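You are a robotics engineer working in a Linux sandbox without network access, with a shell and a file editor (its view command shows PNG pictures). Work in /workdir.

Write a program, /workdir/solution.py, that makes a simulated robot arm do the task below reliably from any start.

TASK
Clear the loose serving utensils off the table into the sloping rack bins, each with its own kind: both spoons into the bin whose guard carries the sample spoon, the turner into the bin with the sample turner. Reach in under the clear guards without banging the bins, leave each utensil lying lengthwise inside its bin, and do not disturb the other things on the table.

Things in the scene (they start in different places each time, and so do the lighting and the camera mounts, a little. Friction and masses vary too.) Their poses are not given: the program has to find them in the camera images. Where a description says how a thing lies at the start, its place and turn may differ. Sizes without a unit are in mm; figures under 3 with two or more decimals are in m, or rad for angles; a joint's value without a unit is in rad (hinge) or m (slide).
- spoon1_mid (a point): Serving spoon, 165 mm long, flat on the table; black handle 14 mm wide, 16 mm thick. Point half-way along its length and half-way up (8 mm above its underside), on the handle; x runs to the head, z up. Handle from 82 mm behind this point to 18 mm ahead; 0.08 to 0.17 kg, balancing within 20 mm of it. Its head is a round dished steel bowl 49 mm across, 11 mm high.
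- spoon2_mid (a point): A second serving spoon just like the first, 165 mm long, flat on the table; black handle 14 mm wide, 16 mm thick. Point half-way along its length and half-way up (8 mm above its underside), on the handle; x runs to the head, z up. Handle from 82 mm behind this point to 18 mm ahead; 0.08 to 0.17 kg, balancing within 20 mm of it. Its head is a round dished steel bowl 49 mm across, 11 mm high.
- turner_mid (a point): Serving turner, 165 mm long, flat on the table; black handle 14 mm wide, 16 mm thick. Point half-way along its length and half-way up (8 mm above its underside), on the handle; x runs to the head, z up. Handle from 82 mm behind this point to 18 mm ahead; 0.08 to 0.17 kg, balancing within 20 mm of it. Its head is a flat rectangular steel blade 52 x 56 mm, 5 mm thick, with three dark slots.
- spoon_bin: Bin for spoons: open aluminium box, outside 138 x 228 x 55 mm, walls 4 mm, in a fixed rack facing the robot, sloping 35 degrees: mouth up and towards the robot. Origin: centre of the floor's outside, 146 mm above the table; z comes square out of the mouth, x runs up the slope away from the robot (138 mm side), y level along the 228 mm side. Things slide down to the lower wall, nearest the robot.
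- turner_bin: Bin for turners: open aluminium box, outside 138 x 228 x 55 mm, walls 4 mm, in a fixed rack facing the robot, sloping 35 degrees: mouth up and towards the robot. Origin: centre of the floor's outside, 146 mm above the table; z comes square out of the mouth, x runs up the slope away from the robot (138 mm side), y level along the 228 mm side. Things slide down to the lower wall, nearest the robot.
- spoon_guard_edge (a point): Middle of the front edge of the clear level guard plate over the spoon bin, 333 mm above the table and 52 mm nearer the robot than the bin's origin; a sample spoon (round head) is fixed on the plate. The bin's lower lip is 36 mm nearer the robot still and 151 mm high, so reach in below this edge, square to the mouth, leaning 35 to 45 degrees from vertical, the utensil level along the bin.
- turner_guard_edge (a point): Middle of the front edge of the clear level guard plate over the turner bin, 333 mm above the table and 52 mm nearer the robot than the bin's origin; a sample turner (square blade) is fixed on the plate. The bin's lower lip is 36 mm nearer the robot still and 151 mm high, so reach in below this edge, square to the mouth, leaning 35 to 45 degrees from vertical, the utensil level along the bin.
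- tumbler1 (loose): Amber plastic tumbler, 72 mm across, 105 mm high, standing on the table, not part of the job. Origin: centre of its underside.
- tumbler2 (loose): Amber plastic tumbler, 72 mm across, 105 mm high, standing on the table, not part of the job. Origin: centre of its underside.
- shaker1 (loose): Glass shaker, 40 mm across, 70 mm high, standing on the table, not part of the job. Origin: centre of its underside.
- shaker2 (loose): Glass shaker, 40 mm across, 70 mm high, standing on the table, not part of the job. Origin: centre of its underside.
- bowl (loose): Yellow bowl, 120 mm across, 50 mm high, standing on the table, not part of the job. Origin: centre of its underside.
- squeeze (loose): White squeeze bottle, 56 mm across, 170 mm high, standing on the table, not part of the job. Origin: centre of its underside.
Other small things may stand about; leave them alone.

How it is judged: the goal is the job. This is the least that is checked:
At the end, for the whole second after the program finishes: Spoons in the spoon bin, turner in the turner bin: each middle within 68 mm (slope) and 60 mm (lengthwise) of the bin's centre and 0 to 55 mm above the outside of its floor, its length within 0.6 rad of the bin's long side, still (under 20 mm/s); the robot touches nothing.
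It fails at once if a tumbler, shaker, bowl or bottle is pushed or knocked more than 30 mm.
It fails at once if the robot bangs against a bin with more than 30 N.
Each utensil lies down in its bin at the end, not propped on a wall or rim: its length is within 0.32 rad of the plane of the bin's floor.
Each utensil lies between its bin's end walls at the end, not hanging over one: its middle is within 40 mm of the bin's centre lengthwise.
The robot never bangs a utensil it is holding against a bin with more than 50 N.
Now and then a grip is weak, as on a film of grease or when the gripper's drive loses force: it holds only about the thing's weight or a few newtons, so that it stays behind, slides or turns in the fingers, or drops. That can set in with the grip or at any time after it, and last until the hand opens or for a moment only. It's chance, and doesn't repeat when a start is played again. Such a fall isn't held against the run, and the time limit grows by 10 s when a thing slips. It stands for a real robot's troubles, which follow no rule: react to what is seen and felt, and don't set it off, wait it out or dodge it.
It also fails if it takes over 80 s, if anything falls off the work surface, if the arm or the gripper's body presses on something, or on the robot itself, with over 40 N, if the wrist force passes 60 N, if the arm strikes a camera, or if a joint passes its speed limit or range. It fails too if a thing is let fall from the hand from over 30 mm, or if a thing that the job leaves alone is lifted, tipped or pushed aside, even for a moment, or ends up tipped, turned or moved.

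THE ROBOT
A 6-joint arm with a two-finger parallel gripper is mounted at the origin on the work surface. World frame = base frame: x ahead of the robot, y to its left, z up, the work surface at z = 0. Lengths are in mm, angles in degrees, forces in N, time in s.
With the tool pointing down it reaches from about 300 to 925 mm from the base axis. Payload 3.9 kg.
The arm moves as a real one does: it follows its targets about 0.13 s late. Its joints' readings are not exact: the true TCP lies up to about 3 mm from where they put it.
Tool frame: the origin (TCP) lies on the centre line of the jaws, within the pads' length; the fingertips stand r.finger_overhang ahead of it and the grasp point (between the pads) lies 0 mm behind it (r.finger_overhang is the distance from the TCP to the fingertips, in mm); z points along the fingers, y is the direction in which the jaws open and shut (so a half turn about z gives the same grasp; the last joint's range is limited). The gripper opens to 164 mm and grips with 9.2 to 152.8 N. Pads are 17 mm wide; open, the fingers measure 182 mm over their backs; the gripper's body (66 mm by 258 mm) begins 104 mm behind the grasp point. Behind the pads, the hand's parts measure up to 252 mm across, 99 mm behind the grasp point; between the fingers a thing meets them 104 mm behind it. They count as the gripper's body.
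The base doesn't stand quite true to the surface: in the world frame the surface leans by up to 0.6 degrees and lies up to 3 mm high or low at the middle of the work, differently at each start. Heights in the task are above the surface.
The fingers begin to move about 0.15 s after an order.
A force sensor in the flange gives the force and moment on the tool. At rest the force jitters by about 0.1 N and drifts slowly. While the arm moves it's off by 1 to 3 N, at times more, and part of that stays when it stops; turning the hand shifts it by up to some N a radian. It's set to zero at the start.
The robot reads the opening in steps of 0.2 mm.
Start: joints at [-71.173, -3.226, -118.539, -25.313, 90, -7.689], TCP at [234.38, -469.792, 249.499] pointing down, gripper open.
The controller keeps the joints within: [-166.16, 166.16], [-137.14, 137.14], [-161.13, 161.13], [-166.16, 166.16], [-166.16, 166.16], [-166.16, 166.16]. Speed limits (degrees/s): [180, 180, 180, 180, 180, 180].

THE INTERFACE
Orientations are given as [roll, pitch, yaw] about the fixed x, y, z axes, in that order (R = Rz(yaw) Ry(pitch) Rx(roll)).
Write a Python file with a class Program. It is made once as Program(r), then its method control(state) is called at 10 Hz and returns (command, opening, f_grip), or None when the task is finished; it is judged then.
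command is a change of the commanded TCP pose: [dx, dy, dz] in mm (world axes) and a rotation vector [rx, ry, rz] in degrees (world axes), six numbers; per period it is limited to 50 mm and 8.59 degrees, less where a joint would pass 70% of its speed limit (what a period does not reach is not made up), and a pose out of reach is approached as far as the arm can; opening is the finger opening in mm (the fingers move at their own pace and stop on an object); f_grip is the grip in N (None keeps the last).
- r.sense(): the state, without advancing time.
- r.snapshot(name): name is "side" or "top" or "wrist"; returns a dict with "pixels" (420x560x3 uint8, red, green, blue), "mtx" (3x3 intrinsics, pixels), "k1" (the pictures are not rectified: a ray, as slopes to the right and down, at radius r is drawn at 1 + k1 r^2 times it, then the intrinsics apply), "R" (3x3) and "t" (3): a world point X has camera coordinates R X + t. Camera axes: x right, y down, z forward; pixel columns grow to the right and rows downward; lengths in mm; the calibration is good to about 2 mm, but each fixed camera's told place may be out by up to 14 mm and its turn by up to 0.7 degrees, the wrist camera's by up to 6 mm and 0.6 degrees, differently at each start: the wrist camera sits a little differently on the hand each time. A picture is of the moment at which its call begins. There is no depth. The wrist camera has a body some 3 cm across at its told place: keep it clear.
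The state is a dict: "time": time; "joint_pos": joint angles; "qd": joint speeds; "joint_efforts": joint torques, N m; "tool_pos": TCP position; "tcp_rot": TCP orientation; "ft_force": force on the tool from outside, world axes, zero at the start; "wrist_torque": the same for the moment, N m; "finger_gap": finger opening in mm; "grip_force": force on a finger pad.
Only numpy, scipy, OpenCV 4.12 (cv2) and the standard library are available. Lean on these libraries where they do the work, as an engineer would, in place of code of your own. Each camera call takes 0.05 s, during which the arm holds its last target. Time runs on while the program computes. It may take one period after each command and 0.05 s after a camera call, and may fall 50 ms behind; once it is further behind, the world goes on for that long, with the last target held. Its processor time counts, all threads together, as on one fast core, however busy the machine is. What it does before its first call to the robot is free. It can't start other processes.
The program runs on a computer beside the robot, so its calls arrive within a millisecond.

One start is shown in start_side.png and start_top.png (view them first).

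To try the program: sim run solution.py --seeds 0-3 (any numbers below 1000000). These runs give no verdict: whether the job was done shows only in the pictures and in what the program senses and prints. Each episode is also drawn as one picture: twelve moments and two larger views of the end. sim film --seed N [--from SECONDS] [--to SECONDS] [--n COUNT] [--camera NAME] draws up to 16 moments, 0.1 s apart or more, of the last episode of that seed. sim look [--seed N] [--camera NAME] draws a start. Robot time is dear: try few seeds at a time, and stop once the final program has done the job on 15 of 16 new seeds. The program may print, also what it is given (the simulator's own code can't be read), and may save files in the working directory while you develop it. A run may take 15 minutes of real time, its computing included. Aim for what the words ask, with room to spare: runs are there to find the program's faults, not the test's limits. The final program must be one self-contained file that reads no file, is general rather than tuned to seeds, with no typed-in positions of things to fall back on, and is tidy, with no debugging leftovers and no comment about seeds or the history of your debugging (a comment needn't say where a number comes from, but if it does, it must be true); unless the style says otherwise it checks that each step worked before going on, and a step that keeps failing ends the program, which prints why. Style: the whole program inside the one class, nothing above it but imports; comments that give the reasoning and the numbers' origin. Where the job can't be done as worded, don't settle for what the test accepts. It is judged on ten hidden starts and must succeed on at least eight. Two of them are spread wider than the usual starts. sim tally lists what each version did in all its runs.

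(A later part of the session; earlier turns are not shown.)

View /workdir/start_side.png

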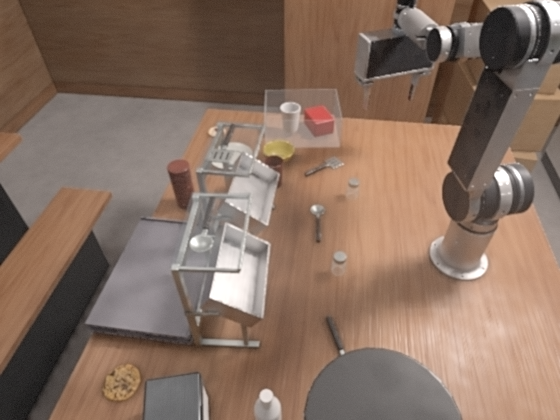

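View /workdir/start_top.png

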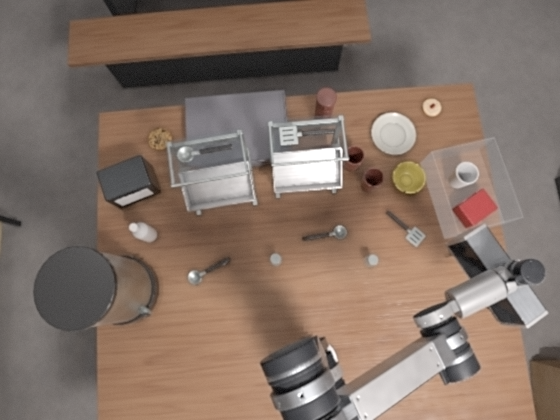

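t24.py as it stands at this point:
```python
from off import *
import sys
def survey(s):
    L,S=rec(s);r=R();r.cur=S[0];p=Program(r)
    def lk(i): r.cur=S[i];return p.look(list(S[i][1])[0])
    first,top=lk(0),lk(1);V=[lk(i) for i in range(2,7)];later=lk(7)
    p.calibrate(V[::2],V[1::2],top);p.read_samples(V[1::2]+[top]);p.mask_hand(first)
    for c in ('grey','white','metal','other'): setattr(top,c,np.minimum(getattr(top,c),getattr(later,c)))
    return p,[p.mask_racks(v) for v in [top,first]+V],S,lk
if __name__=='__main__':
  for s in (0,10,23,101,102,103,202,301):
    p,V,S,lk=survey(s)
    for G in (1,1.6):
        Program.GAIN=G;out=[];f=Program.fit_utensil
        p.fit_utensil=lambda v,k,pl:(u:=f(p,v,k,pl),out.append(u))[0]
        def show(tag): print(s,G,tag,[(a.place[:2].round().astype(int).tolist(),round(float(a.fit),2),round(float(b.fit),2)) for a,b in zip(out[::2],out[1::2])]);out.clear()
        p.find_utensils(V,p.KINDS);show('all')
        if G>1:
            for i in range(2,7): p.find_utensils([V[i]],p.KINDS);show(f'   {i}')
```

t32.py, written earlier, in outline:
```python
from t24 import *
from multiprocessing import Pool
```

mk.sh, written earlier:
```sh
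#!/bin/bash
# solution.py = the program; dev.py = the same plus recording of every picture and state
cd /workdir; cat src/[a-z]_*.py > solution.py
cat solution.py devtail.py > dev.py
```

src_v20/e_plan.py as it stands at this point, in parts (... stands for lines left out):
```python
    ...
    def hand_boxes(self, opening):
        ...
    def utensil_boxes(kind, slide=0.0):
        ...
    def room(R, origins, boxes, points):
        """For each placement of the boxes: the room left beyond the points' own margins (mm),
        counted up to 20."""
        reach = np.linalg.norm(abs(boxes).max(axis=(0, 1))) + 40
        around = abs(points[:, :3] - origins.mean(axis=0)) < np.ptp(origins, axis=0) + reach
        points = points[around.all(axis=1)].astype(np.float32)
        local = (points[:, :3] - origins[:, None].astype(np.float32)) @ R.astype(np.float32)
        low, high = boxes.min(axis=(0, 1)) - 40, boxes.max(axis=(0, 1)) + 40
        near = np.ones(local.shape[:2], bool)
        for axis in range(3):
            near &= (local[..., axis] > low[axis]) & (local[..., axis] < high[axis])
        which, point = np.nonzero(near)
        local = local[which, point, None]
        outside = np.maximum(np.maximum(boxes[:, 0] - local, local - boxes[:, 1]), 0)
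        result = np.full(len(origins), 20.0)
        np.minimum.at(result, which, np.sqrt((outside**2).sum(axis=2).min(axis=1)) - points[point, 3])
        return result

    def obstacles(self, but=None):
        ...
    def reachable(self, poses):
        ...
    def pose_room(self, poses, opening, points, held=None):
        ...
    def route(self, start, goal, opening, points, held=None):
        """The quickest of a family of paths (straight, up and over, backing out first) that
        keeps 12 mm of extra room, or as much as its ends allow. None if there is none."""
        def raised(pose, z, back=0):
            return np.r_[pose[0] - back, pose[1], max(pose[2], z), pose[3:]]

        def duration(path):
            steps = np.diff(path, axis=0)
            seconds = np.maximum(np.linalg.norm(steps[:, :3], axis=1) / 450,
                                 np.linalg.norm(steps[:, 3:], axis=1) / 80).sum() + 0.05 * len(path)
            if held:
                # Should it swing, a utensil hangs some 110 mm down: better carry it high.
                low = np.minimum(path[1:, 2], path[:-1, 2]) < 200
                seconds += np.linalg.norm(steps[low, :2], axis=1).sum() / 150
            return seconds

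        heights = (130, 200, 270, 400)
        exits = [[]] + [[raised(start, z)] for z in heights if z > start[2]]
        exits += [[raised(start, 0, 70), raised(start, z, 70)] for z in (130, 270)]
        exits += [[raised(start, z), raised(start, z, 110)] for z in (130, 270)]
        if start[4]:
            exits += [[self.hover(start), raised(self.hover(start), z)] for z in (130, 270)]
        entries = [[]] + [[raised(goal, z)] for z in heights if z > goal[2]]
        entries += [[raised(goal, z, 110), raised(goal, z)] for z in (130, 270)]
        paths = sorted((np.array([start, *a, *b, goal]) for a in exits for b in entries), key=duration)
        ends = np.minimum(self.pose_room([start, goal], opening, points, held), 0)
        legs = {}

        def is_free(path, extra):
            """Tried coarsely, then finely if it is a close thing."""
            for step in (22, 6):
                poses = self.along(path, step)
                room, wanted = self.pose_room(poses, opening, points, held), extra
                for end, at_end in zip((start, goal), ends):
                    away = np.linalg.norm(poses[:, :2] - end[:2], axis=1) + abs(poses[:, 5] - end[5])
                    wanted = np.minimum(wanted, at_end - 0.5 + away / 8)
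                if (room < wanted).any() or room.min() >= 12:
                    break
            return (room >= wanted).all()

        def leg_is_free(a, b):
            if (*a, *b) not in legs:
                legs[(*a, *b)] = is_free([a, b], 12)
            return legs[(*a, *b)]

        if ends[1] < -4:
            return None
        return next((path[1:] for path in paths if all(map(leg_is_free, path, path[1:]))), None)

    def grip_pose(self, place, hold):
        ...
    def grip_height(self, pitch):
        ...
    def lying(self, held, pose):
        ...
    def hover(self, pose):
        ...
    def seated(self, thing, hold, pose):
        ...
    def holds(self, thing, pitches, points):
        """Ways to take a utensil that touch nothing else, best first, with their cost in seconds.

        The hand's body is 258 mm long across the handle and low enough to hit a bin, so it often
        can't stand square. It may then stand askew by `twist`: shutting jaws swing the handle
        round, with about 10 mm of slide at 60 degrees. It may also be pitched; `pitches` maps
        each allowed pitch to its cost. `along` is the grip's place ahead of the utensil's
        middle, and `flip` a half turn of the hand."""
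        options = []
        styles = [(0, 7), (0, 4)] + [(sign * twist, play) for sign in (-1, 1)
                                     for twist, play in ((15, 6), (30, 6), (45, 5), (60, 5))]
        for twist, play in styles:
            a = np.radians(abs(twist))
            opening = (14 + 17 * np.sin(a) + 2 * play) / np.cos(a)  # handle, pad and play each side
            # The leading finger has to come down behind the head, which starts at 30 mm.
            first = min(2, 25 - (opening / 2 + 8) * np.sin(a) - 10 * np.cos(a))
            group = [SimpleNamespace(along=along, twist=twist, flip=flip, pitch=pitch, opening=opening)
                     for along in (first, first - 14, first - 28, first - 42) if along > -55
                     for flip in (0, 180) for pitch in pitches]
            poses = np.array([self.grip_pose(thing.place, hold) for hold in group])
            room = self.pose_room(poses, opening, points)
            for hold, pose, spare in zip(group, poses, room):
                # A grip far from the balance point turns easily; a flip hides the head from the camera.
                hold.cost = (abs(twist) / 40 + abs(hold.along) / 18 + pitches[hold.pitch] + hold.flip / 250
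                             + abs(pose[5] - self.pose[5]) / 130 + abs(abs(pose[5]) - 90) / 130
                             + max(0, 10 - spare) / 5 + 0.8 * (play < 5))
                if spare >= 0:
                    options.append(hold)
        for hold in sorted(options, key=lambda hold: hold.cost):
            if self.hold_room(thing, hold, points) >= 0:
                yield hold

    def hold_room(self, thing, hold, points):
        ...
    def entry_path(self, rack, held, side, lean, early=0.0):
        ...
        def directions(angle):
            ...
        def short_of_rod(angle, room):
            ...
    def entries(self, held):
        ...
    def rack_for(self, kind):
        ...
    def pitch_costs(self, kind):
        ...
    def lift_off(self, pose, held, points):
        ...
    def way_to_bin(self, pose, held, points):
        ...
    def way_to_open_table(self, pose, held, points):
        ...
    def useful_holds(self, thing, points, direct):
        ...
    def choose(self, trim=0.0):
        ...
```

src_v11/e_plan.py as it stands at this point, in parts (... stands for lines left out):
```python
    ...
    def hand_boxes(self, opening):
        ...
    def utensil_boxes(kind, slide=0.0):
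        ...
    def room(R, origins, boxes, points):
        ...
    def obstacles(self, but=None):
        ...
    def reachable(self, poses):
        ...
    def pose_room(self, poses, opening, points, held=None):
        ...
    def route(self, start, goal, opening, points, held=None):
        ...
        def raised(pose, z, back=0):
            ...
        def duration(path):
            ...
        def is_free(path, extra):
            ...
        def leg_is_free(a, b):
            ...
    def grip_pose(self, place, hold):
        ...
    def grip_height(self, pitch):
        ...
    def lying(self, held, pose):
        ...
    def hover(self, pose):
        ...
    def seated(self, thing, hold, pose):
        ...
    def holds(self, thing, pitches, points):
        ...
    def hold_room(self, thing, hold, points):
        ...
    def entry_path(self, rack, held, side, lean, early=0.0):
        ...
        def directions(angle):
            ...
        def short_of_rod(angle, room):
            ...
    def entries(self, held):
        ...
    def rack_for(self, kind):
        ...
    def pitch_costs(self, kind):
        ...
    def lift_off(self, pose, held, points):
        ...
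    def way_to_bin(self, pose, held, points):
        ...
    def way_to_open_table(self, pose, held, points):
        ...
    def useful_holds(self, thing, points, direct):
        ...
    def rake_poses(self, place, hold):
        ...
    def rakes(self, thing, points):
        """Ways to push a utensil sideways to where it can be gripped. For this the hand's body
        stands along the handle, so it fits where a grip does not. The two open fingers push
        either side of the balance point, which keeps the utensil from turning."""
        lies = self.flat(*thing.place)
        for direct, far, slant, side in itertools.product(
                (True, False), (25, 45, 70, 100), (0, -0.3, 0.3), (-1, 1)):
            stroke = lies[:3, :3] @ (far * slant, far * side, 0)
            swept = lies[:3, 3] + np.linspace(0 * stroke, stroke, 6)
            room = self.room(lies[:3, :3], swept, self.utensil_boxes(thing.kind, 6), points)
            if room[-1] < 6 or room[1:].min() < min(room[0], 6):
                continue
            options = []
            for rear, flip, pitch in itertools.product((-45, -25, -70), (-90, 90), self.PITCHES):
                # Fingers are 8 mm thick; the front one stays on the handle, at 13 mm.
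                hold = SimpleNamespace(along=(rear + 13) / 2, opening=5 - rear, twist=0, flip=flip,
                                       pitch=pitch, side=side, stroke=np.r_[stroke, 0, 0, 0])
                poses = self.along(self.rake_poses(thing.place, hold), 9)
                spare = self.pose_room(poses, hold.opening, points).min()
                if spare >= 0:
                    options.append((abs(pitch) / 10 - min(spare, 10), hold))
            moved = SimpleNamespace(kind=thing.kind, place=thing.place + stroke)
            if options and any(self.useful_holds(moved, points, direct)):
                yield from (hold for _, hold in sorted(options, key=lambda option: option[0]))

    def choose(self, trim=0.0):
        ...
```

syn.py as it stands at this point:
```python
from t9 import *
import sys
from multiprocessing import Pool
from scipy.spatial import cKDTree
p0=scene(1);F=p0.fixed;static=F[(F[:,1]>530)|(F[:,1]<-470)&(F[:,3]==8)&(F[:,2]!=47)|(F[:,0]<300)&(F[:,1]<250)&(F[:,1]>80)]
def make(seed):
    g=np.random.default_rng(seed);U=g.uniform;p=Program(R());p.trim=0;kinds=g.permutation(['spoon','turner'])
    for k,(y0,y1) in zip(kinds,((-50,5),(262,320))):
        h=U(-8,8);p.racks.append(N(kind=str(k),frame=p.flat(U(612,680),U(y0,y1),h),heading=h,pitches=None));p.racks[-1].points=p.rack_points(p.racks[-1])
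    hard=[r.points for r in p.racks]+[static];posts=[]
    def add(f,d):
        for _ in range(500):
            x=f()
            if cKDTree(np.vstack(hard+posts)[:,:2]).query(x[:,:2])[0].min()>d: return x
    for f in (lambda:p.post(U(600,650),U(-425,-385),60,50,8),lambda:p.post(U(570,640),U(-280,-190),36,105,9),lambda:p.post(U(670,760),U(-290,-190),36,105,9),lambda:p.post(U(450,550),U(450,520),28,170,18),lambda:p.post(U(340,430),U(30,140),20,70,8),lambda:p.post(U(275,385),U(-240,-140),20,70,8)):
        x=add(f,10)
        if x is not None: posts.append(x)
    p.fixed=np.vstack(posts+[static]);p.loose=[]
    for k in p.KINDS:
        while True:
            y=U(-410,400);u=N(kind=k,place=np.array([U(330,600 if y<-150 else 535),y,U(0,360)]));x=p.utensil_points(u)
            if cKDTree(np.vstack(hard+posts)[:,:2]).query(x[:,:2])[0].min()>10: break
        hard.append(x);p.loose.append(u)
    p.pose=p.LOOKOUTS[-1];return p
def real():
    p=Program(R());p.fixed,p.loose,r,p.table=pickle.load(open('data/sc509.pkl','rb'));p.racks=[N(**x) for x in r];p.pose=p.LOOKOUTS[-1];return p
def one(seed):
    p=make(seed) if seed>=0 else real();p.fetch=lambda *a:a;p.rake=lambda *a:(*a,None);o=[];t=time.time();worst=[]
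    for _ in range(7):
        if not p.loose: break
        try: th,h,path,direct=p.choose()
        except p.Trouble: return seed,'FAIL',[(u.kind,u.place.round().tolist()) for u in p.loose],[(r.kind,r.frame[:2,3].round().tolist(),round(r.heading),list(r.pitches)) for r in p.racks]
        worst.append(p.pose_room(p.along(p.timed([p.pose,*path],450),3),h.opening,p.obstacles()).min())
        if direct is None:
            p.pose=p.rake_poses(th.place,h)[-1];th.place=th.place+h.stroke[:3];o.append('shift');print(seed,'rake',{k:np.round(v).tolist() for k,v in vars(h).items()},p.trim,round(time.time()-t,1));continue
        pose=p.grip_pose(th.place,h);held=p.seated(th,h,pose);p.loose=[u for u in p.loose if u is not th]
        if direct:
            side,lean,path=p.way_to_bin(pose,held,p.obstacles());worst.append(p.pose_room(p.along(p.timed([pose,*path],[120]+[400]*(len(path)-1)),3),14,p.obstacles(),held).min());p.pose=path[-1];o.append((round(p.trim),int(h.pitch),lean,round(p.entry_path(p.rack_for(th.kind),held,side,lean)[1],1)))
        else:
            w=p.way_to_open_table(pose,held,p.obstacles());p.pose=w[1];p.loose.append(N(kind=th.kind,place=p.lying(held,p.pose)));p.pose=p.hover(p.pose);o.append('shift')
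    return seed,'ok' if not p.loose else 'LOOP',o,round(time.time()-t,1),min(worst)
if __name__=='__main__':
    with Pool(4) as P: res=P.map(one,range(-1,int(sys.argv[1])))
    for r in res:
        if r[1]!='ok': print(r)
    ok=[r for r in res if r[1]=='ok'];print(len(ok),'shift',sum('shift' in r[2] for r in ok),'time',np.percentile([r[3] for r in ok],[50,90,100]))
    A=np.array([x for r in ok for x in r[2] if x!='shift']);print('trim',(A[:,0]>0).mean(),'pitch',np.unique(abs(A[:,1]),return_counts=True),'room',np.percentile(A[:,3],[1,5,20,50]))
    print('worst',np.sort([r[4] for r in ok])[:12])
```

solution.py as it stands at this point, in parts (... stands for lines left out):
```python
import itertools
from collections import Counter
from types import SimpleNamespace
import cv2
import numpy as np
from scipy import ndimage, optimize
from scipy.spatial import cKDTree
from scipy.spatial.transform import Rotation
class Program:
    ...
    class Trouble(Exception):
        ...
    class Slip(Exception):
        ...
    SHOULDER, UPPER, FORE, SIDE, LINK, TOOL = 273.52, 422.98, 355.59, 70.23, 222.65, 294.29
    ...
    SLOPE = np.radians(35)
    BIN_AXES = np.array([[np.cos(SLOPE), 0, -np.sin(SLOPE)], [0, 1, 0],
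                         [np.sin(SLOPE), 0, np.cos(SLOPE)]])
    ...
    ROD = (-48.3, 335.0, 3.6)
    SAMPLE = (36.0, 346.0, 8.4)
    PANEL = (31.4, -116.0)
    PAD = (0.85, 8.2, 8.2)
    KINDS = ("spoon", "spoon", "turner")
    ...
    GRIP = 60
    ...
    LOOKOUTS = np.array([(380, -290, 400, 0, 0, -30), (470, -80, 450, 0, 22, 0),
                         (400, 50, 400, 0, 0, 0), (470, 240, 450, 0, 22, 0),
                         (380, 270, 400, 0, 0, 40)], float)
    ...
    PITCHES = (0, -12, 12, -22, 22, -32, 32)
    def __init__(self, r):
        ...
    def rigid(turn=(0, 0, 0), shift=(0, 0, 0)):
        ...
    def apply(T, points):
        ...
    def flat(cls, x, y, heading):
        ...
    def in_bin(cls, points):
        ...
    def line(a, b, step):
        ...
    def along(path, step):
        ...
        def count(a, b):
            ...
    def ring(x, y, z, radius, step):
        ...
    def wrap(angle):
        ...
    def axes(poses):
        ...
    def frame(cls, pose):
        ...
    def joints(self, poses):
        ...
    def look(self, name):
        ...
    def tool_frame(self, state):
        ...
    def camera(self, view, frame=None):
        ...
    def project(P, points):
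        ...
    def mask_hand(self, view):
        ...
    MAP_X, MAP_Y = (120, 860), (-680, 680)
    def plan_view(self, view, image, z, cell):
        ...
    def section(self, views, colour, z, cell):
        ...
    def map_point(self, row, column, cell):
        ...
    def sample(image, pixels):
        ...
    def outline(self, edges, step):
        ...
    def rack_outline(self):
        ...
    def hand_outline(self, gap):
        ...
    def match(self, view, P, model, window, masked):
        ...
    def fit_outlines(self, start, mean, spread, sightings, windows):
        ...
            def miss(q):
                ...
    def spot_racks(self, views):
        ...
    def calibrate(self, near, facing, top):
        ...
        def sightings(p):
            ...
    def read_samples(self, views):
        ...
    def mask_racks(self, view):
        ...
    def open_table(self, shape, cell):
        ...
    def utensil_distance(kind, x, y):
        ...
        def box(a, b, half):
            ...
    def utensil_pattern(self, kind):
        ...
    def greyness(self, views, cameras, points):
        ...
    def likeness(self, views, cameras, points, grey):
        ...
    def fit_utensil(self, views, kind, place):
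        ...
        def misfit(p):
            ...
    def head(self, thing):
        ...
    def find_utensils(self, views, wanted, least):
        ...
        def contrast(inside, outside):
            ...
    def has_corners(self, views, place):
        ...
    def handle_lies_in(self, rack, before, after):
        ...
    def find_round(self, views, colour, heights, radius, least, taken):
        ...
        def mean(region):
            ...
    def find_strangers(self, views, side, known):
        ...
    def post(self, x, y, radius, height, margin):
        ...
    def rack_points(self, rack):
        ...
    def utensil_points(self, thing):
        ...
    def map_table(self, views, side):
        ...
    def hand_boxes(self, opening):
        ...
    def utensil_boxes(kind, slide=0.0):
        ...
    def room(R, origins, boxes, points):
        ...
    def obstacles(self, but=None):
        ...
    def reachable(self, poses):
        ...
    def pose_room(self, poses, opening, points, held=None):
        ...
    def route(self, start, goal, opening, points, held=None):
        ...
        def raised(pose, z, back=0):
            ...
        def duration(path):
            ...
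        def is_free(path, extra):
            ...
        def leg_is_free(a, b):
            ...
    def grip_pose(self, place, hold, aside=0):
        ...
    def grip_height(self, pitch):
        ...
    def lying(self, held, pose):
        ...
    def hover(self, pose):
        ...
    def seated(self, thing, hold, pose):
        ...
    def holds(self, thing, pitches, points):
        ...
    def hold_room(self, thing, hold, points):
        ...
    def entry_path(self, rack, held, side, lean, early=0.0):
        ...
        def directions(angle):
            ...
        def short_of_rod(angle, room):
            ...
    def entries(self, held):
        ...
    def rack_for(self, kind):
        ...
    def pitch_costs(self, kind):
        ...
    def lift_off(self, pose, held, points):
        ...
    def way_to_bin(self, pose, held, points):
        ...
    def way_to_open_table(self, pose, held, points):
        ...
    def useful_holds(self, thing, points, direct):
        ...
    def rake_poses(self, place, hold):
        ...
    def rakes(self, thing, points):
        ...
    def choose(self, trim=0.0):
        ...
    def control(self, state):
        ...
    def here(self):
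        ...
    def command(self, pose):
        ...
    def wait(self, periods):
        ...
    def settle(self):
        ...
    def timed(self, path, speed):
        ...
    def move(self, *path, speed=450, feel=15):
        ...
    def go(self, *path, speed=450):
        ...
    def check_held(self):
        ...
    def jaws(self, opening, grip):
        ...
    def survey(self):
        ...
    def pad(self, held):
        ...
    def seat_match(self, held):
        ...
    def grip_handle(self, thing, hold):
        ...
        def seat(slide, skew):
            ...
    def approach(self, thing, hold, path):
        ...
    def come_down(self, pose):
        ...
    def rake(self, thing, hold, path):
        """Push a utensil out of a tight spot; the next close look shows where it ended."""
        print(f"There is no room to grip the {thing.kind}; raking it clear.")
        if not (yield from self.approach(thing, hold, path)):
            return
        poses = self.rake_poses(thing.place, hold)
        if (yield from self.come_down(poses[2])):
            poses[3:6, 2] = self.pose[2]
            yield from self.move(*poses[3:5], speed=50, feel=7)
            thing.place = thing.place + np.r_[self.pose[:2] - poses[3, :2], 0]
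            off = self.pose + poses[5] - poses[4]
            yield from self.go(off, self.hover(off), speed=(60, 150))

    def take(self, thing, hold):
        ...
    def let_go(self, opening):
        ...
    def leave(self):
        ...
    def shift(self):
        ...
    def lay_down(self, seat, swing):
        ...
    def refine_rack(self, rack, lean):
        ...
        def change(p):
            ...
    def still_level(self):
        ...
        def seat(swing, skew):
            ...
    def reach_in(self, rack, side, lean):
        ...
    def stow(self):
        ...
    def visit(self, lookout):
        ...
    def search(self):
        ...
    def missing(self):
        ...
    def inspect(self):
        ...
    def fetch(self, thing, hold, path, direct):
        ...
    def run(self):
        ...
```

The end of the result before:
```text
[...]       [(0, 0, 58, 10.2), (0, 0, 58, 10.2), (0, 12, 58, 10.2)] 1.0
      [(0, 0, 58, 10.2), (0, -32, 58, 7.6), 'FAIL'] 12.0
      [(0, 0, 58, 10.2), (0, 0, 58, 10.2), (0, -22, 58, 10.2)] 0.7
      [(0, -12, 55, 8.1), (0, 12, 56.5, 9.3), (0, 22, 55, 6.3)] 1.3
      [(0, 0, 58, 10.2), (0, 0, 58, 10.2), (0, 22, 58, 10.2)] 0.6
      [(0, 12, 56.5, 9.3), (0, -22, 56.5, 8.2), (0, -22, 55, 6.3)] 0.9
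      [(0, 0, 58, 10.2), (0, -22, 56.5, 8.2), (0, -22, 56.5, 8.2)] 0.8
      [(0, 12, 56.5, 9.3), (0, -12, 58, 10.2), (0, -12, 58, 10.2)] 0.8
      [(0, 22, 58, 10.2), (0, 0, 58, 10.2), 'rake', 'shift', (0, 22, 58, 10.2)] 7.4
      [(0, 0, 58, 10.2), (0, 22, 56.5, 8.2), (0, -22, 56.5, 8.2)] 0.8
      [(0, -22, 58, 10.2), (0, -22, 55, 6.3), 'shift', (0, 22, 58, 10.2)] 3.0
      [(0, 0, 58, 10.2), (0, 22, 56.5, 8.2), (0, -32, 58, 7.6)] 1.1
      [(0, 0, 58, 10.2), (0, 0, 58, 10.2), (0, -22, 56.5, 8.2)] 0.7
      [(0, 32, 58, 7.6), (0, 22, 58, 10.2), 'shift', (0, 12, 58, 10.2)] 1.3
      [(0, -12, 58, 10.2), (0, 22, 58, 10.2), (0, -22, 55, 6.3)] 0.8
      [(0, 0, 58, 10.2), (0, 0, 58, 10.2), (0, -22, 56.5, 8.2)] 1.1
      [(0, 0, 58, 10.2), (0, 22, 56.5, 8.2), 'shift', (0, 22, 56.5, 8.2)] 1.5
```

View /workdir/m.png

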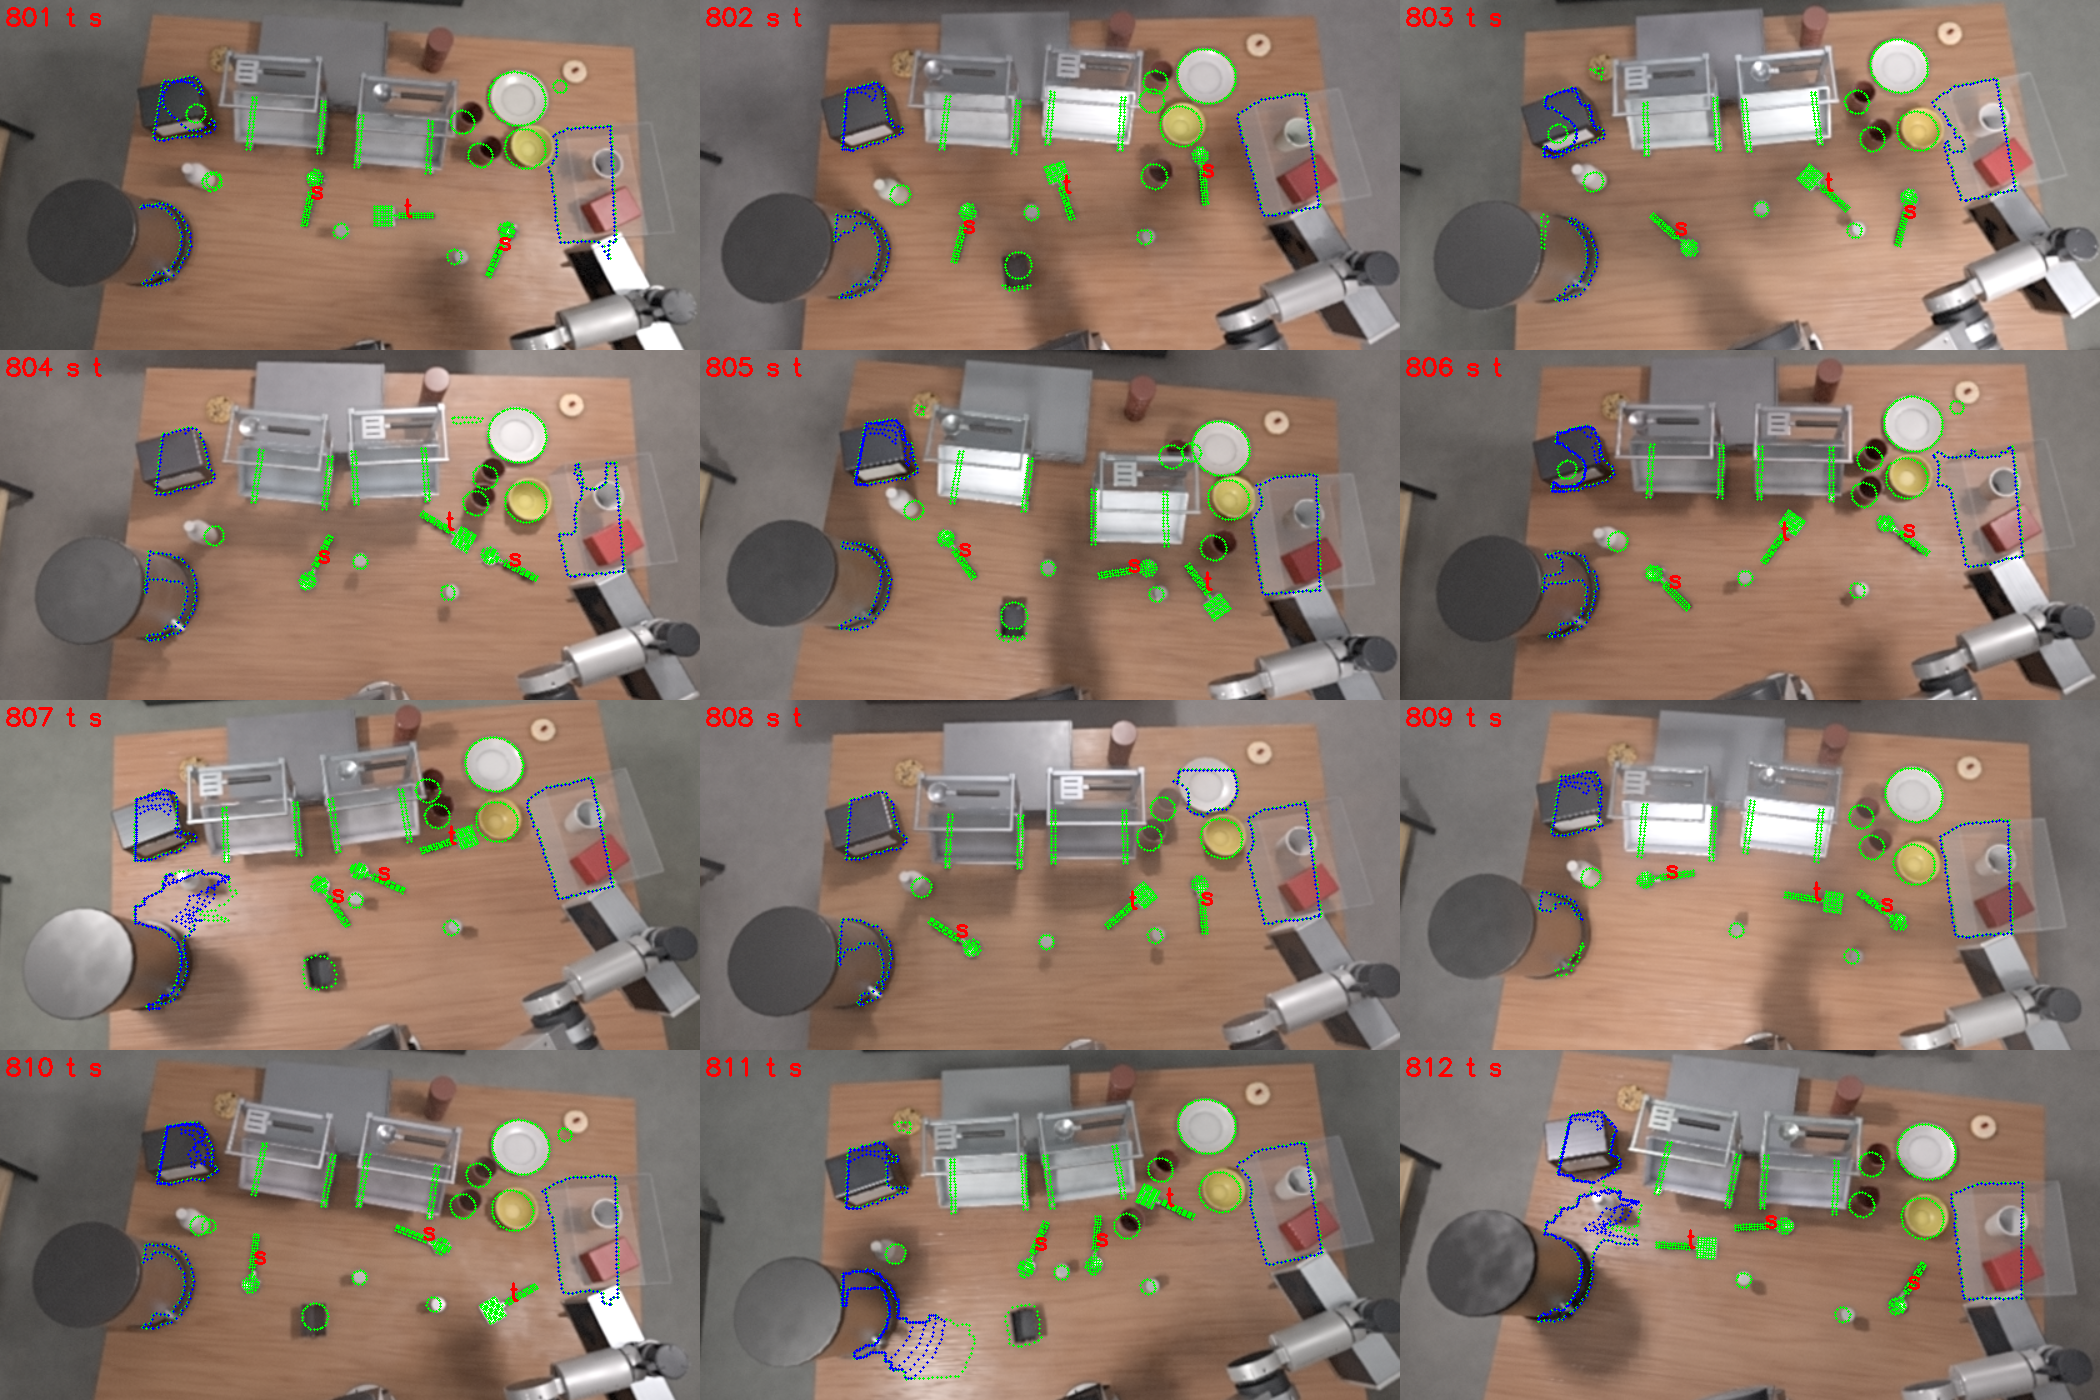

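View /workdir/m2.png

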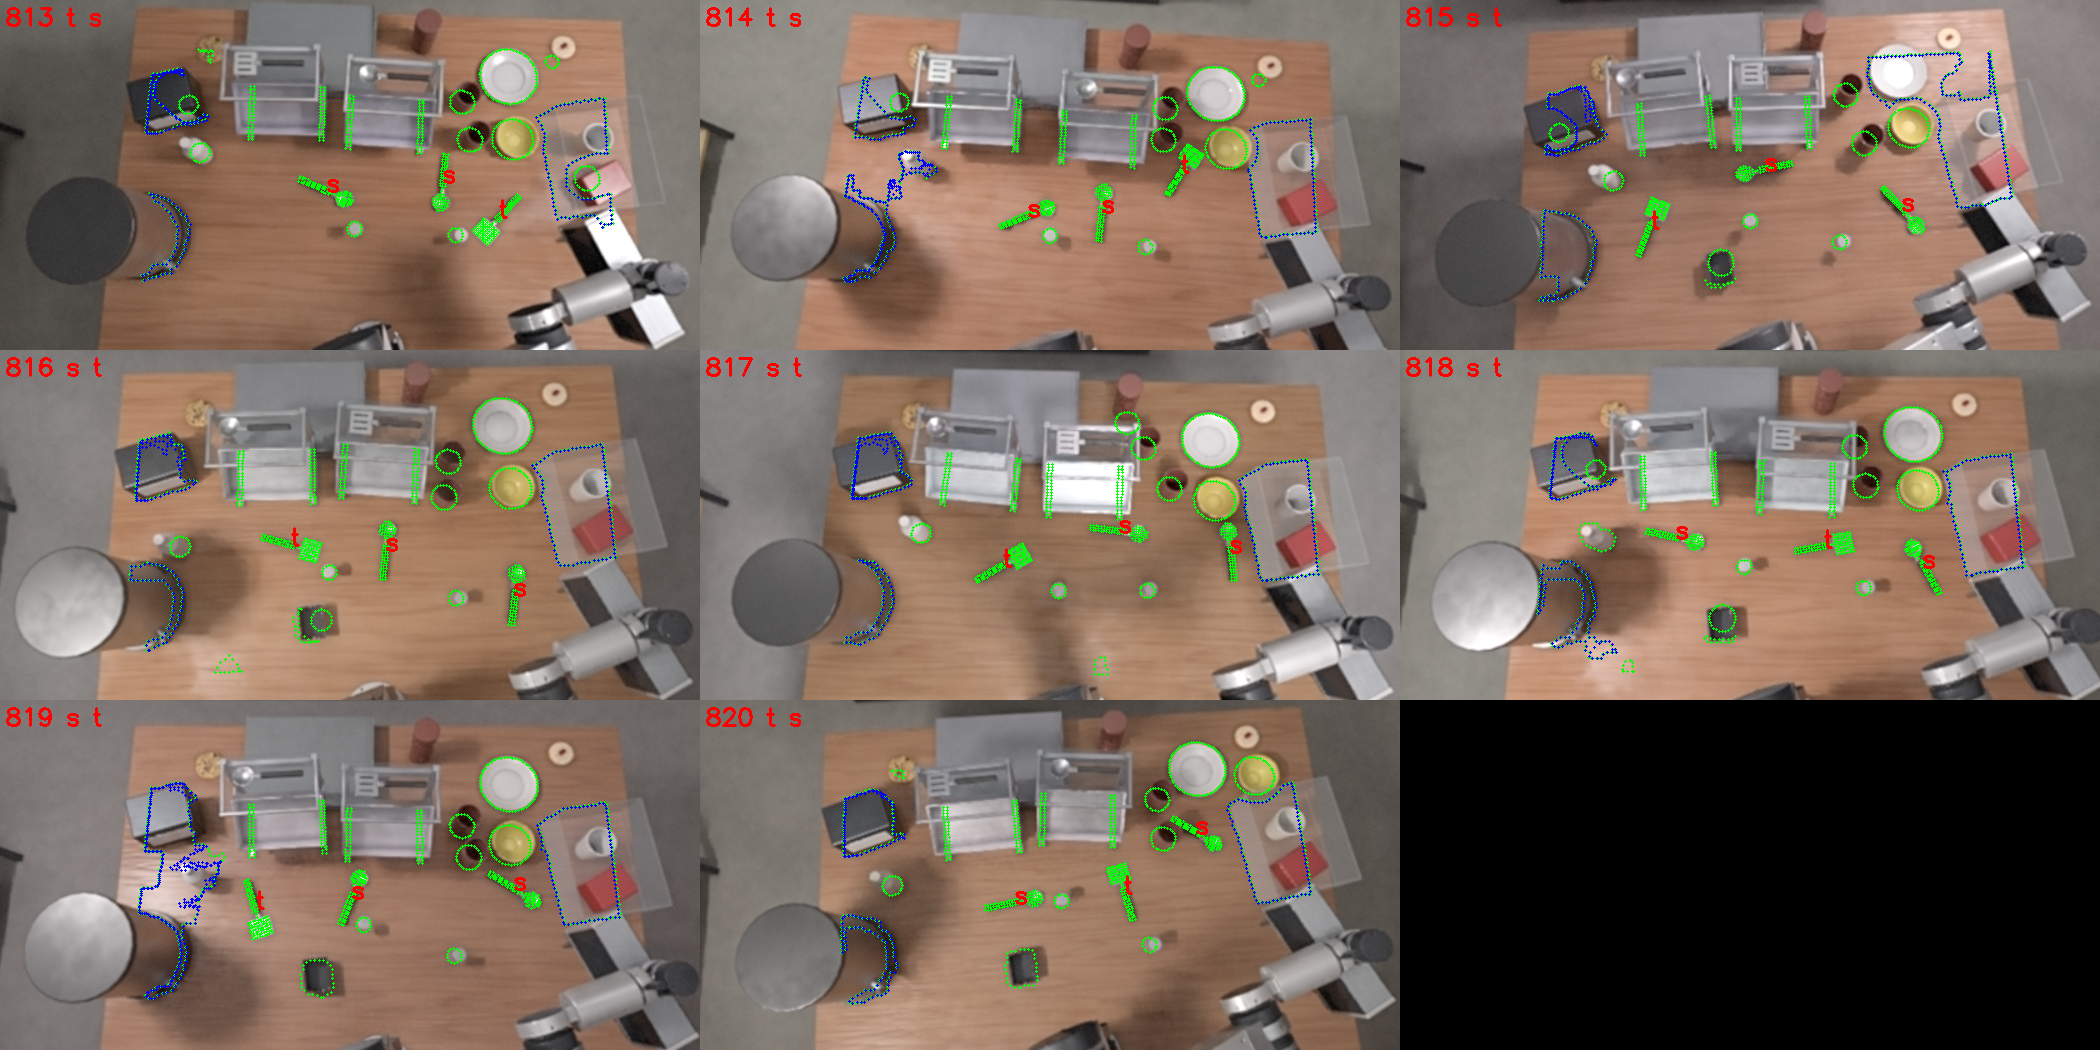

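```bash
cd /workdir && cat > t35.py <<'E'
from t24 import *
import cProfile,pstats
p,V,S,lk=survey(805);p.map_table(V,lk(len(S)-1));p.pose=p.LOOKOUTS[-1]
for r in p.racks: r.pitches=p.pitch_costs(r.kind)
th=[u for u in p.loose if abs(u.place[0]-411)<3][0];p.loose=[th]
for p.trim in (0,3.4,5.1):
  pts=p.obstacles(but=th)
  for h in list(p.holds(th,{q:0 for q in p.PITCHES},pts))[:6]:
    pose=p.grip_pose(th.place,h);held=p.seated(th,h,pose);l=p.lift_off(pose,held,pts)
    print(p.trim,[round(v) for v in vars(h).values()],pose,l,p.way_to_open_table(pose,held,pts) is not None,p.route(p.pose,p.hover(pose),h.opening,p.obstacles()) is not None,p.pose_room(p.along([pose,pose+(0,0,100,0,0,0)],20),14,pts,held))
import t32
cProfile.run('t32.one(812)','/tmp/pr');pstats.Stats('/tmp/pr').sort_stats('cumtime').print_stats(18)
E
OMP_NUM_THREADS=1 OPENBLAS_NUM_THREADS=1 python3 t35.py
```

```text
0 [-48, 60, 0, 0, 77, 7] [399.55 -89.95  13.5    0.     0.   -16.1 ] [399.55 -89.95  38.5    0.     0.   -16.1 ] False True [ 3.2   3.2   3.2  12.    6.99  0.09 -7.  ]
3.4 [-48, 60, 0, 0, 77, 7] [399.55 -89.95  13.5    0.     0.   -16.1 ] [399.55 -89.95  38.5    0.     0.   -16.1 ] False True [ 3.2   3.2   3.2  12.    6.99  0.09 -7.  ]
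5.1 [-48, 60, 0, 0, 77, 7] [399.55 -89.95  13.5    0.     0.   -16.1 ] [399.55 -89.95  38.5    0.     0.   -16.1 ] False True [ 3.2   3.2   3.2  12.    6.99  0.09 -7.  ]
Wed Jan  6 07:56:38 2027    /tmp/pr

         1512810 function calls (1512708 primitive calls) in 8.423 seconds

   Ordered by: cumulative time
   List reduced from 402 to 18 due to restriction <18>

   ncalls  tottime  percall  cumtime  percall filename:lineno(function)
        1    0.000    0.000    8.423    8.423 {built-in method builtins.exec}
        1    0.001    0.001    8.423    8.423 <string>:1(<module>)
        1    0.004    0.004    8.423    8.423 /workdir/t32.py:3(one)
        5    0.000    0.000    6.990    1.398 sol:1052(choose)
     1714    0.064    0.000    6.290    0.004 sol:756(pose_room)
     2499    3.743    0.001    5.664    0.002 sol:723(room)
        2    0.008    0.004    5.101    2.551 sol:1027(rakes)
    29/25    0.001    0.000    3.512    0.140 sol:1010(useful_holds)
       47    0.038    0.001    2.316    0.049 sol:845(holds)
  605/600    0.000    0.000    1.940    0.003 {built-in method builtins.any}
   108/79    0.000    0.000    1.707    0.022 {built-in method builtins.next}
    58024    1.673    0.000    1.673    0.000 {method 'reduce' of 'numpy.ufunc' objects}
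       28    0.001    0.000    1.195    0.043 sol:969(way_to_bin)
    17830    0.009    0.000    1.175    0.000 {method 'sum' of 'numpy.ndarray' objects}
       38    0.002    0.000    1.138    0.030 sol:766(route)
      381    0.010    0.000    1.012    0.003 sol:794(is_free)
     1007    0.001    0.000    0.876    0.001 {built-in method builtins.all}
```

```bash
cd /workdir && cat > t36.py <<'E'
from t24 import *
p,V,S,lk=survey(805);p.map_table(V,lk(len(S)-1));p.pose=p.LOOKOUTS[-1]
for r in p.racks: r.pitches=p.pitch_costs(r.kind)
th=[u for u in p.loose if abs(u.place[0]-411)<3][0];p.loose=[th];pts=p.obstacles(but=th)
h=next(p.holds(th,{q:0 for q in p.PITCHES},pts));pose=p.grip_pose(th.place,h);held=p.seated(th,h,pose);l=p.lift_off(pose,held,pts)
for d in ((-25,0),(-50,0),(-80,0),(-50,30),(-80,30),(-80,70),(-120,70),(0,70)):
    g=pose+(*d,1,0,0,0);ab=g+(0,0,12,0,0,0)
    print(d,p.pose_room(g,30,pts,held),p.route(l,ab,14,pts,held) is not None,p.pose_room(p.along([l,ab],15),14,pts,held),any(p.useful_holds(N(kind='spoon',place=p.lying(held,g)),pts,True)),len(list(p.holds(N(kind='spoon',place=p.lying(held,g)),p.racks[1].pitches,pts))))
print(p.entries(held))
for z in (38,70,100,130,200,270,400): print(z,p.pose_room([np.r_[pose[0]-b,pose[1],z,pose[3:]] for b in (0,30,70,110)],14,pts,held))
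E
OMP_NUM_THREADS=1 OPENBLAS_NUM_THREADS=1 python3 t36.py
```

```text
(-25, 0) [-99.] False [  3.2   15.21 -99.  ] False 13
(-50, 0) [-99.] False [  3.2   15.21  20.   -99.   -99.  ] False 22
(-80, 0) [-99.] False [  3.2   16.01 -99.   -99.   -99.   -99.   -99.  ] True 28
(-50, 30) [-99.] False [  3.2   17.29 -99.   -99.   -99.  ] True 14
(-80, 30) [-99.] False [  3.2  17.4 -99.  -99.  -99.  -99.  -99. ] True 29
(-80, 70) [-99.] False [  3.2   15.24  20.   -99.   -99.   -99.   -99.   -99.   -99.  ] True 32
(-120, 70) [-99.] False [  3.2   16.67 -99.   -99.   -99.   -99.   -99.   -99.   -99.   -99.   -99.  ] True 38
(0, 70) [-7.] False [ 3.2   7.08 10.97  5.   -3.6  -7.  ] True 15
[(0.0, -1, 58), (0.0, 1, 58)]
38 [  3.2 -99.  -99.  -99. ]
70 [ 13.93  20.   -99.   -99.  ]
100 [ -3.08  -2.95 -99.   -99.  ]
130 [ -7.  -7. -99. -99.]
200 [ 20.  20.  20. -99.]
270 [ 20.  20.  20. -99.]
400 [ 20.  20.  20. -99.]
```

```bash
cd /workdir && python3 - <<'E'
def edit(f,*pairs):
    s=open(f).read()
    for a,b in pairs:
        assert s.count(a)==1,(f,a,s.count(a))
        s=s.replace(a,b)
    open(f,'w').write(s)
edit('src/e_plan.py',
("heights = (130, 200, 270, 400)","heights = (70, 130, 200, 270, 400)"),
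('''        local = local[which, point, None]
''','''        local, boxes = local[which, point, None], boxes.astype(np.float32)
'''),
('''        result = np.full(len(origins), 20.0)
        np.minimum.at(result, which, np.sqrt((outside**2).sum(axis=2).min(axis=1)) - points[point, 3])''','''        distance = np.sqrt(np.einsum("pbi,pbi->pb", outside, outside).min(axis=1))
        result = np.full(len(origins), 20, np.float32)
        np.minimum.at(result, which, distance - points[point, 3])'''),
('''            options = []
            for rear,''','''            moved = SimpleNamespace(kind=thing.kind, place=thing.place + stroke)
            if not any(self.useful_holds(moved, points, direct)):
                continue
            options = []
            for rear,'''),
('''                poses = self.along(self.rake_poses(thing.place, hold), 9)
                spare = self.pose_room(poses, hold.opening, points).min()
                if spare >= 0:
                    options.append((abs(pitch) / 10 - min(spare, 10), hold))
            moved = SimpleNamespace(kind=thing.kind, place=thing.place + stroke)
            if options and any(self.useful_holds(moved, points, direct)):
                yield from (hold for _, hold in sorted(options, key=lambda option: option[0]))
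''','''                poses = self.rake_poses(thing.place, hold)
                if self.pose_room(poses[2], hold.opening, points)[0] >= 0:  # the tightest pose first
                    spare = self.pose_room(self.along(poses, 9), hold.opening, points).min()
                    if spare >= 0:
                        options.append((abs(pitch) / 10 - min(spare, 10), hold))
            yield from (hold for _, hold in sorted(options, key=lambda option: option[0]))
'''))
E
./mk.sh; export OMP_NUM_THREADS=1 OPENBLAS_NUM_THREADS=1; python3 t32.py | grep -v '^8'; python3 syn.py 200 | grep -v rake
```

```text
      [(0, 22, 58, 10.2), (0, -22, 58, 10.2), (0, -12, 56.5, 9.3)] 0.7
      [(0, 0, 58, 10.2), (0, 0, 58, 10.2), (0, 12, 55, 8.1)] 0.7
      [(0, 0, 58, 10.2), (0, -22, 58, 10.2), (0, 22, 58, 10.2)] 0.6
      [(0, 0, 58, 10.2), (0, 0, 58, 10.2), (0, 12, 58, 10.2)] 0.9
      [(0, 0, 58, 10.2), (0, -32, 58, 7.6), 'FAIL'] 10.1
      [(0, 0, 58, 10.2), (0, 0, 58, 10.2), (0, -22, 58, 10.2)] 0.7
      [(0, -12, 55, 8.1), (0, 12, 56.5, 9.3), (0, 22, 55, 6.3)] 1.3
      [(0, 0, 58, 10.2), (0, 0, 58, 10.2), (0, 22, 58, 10.2)] 0.6
      [(0, 12, 56.5, 9.3), (0, -22, 56.5, 8.2), (0, -22, 55, 6.3)] 0.7
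      [(0, 0, 58, 10.2), (0, -22, 56.5, 8.2), (0, -22, 56.5, 8.2)] 0.7
      [(0, 12, 56.5, 9.3), (0, -12, 58, 10.2), (0, -12, 58, 10.2)] 0.7
      [(0, 22, 58, 10.2), (0, 0, 58, 10.2), 'rake', 'shift', (0, 22, 58, 10.2)] 4.6
      [(0, 0, 58, 10.2), (0, 22, 56.5, 8.2), (0, -22, 56.5, 8.2)] 0.7
      [(0, -22, 58, 10.2), (0, -22, 55, 6.3), 'shift', (0, 22, 58, 10.2)] 2.7
      [(0, 0, 58, 10.2), (0, 22, 56.5, 8.2), (0, -32, 58, 7.6)] 1.0
      [(0, 0, 58, 10.2), (0, 0, 58, 10.2), (0, -22, 56.5, 8.2)] 0.6
      [(0, 32, 58, 7.6), (0, 22, 58, 10.2), 'shift', (0, 12, 58, 10.2)] 1.2
      [(0, -12, 58, 10.2), (0, 22, 58, 10.2), (0, -22, 55, 6.3)] 0.7
      [(0, 0, 58, 10.2), (0, 0, 58, 10.2), (0, -22, 56.5, 8.2)] 0.9
      [(0, 0, 58, 10.2), (0, 22, 56.5, 8.2), 'shift', (0, 22, 56.5, 8.2)] 1.2
Traceback (most recent call last):
  File "/workdir/syn.py", line 5, in <module>
    p0=scene(1);F=p0.fixed;static=F[(F[:,1]>530)|(F[:,1]<-470)&(F[:,3]==8)&(F[:,2]!=47)|(F[:,0]<300)&(F[:,1]<250)&(F[:,1]>80)]
  File "/workdir/t9.py", line 7, in scene
    p.map_table([p.mask_racks(v) for v in [top]+V]);p.pose=p.LOOKOUTS[-1];return p
    ~~~~~~~~~~~^^^^^^^^^^^^^^^^^^^^^^^^^^^^^^^^^^^^
TypeError: Program.map_table() missing 1 required positional argument: 'side'
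```

```bash
cd /workdir && python3 - <<'E'
s=open('t9.py').read().replace("for v in [top]+V]);","for v in [top]+V],N(**{**vars(top),'seen':0*top.seen}));");open('t9.py','w').write(s)
s=open('syn.py').read().replace("(F[:,3]==8)&(F[:,2]!=47)","(F[:,3]==10)");open('syn.py','w').write(s)
f='src/e_plan.py';s=open(f).read()
s=s.replace("is_free([a, b], 12)","is_free([a, b], 12 - 2 * self.trim)").replace('''keeps 12 mm of extra room, or as much as its ends allow. None if there is none."""''','''keeps 12 mm of extra room (less once margins are trimmed), or as much as its ends allow.
        None if there is none."""''')
open(f,'w').write(s)
E
./mk.sh; export OMP_NUM_THREADS=1 OPENBLAS_NUM_THREADS=1; python3 t32.py | grep -A1 '^805'; python3 syn.py 200 | grep -v rake
```

```text
805 [('s', 0.9), ('t', 0.89), ('s', 0.89)] [20, 20, 36, 36, 36, 60, 28, 28, 86] [[558.0, -134.0], [632.0, 275.0]]
      [(0, 0, 58, 10.2), (0, -32, 58, 7.6), 'FAIL'] 9.7
(10, 'FAIL', [('spoon', [384.0, 76.0, 54.0])], [('turner', [668.0, -42.0], -5, [0, -12, 12, -22, 22, -32, 32]), ('spoon', [621.0, 302.0], 0, [0, -12, 12, -22, 22])])
(46, 'FAIL', [('turner', [433.0, -22.0, 245.0])], [('spoon', [631.0, -16.0], -7, [-22, 22, -32, 32]), ('turner', [618.0, 298.0], 7, [0, -12, 12, -22, 22, -32, 32])])
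(49, 'FAIL', [('spoon', [508.0, 59.0, 245.0])], [('turner', [639.0, -16.0], 1, [-12, 12, -22, 22, -32, 32]), ('spoon', [613.0, 307.0], 2, [0, -12, 12, -22, 22])])
(147, 'FAIL', [('spoon', [470.0, 334.0, 131.0])], [('spoon', [655.0, -20.0], 5, [0, -12, 12, -22, 22, -32, 32]), ('turner', [631.0, 268.0], 4, [0, -12, 12, -22, 22, -32, 32])])
(172, 'FAIL', [('spoon', [515.0, 383.0, 243.0])], [('turner', [652.0, -33.0], 7, [0, -12, 12, -22, 22, -32, 32]), ('spoon', [637.0, 286.0], 0, [0, -12, 12, -22, 22])])
(191, 'FAIL', [('turner', [475.0, 42.0, 235.0])], [('turner', [619.0, -28.0], 5, [-12, 12, -22, 22, -32, 32]), ('spoon', [659.0, 279.0], 1, [0, -12, 12, -22, 22, -32, 32])])
195 shift 18 time [ 0.8   1.26 19.8 ]
trim 0.010256410256410256 pitch (array([ 0., 12., 22., 32.]), array([188, 147, 197,  53])) room [ 4.4  7.6  9.3 10.2]
worst [-8.29 -1.97 -1.13 -1.08 -1.06 -0.81 -0.51 -0.42 -0.32 -0.24 -0.21 -0.21]
```

```bash
cd /workdir && python3 - <<'E'
f='src/e_plan.py';s=open(f).read()
s=s.replace("is_free([a, b], 12 - 2 * self.trim)","is_free([a, b], 12)").replace('''keeps 12 mm of extra room (less once margins are trimmed), or as much as its ends allow.
        None if there is none."""''','''keeps 12 mm of extra room, or as much as its ends allow. None if there is none."""''')
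open(f,'w').write(s)
s=open('syn.py').read().replace("min(worst)\n","min(worst),np.round(worst,1)\n")+"    print([r for r in ok if r[4]<-2.5])\n";open('syn.py','w').write(s)
E
./mk.sh; export OMP_NUM_THREADS=1 OPENBLAS_NUM_THREADS=1; python3 syn.py 200 | tail -4
```

```text
195 shift 18 time [ 0.8  1.2 20.3]
trim 0.010256410256410256 pitch (array([ 0., 12., 22., 32.]), array([188, 147, 197,  53])) room [ 4.4  7.6  9.3 10.2]
worst [-8.29 -1.97 -1.13 -1.08 -1.06 -0.81 -0.52 -0.51 -0.32 -0.24 -0.21 -0.21]
[(97, 'ok', [(0, 0, 58, np.float64(10.2)), (0, -12, 58, np.float64(10.2)), (0, 22, 56.5, np.float64(8.2))], 0.7, np.float32(-8.292991), array([20. , 20. , 14.2,  3.2,  4.6, -8.3], dtype=float32))]
```

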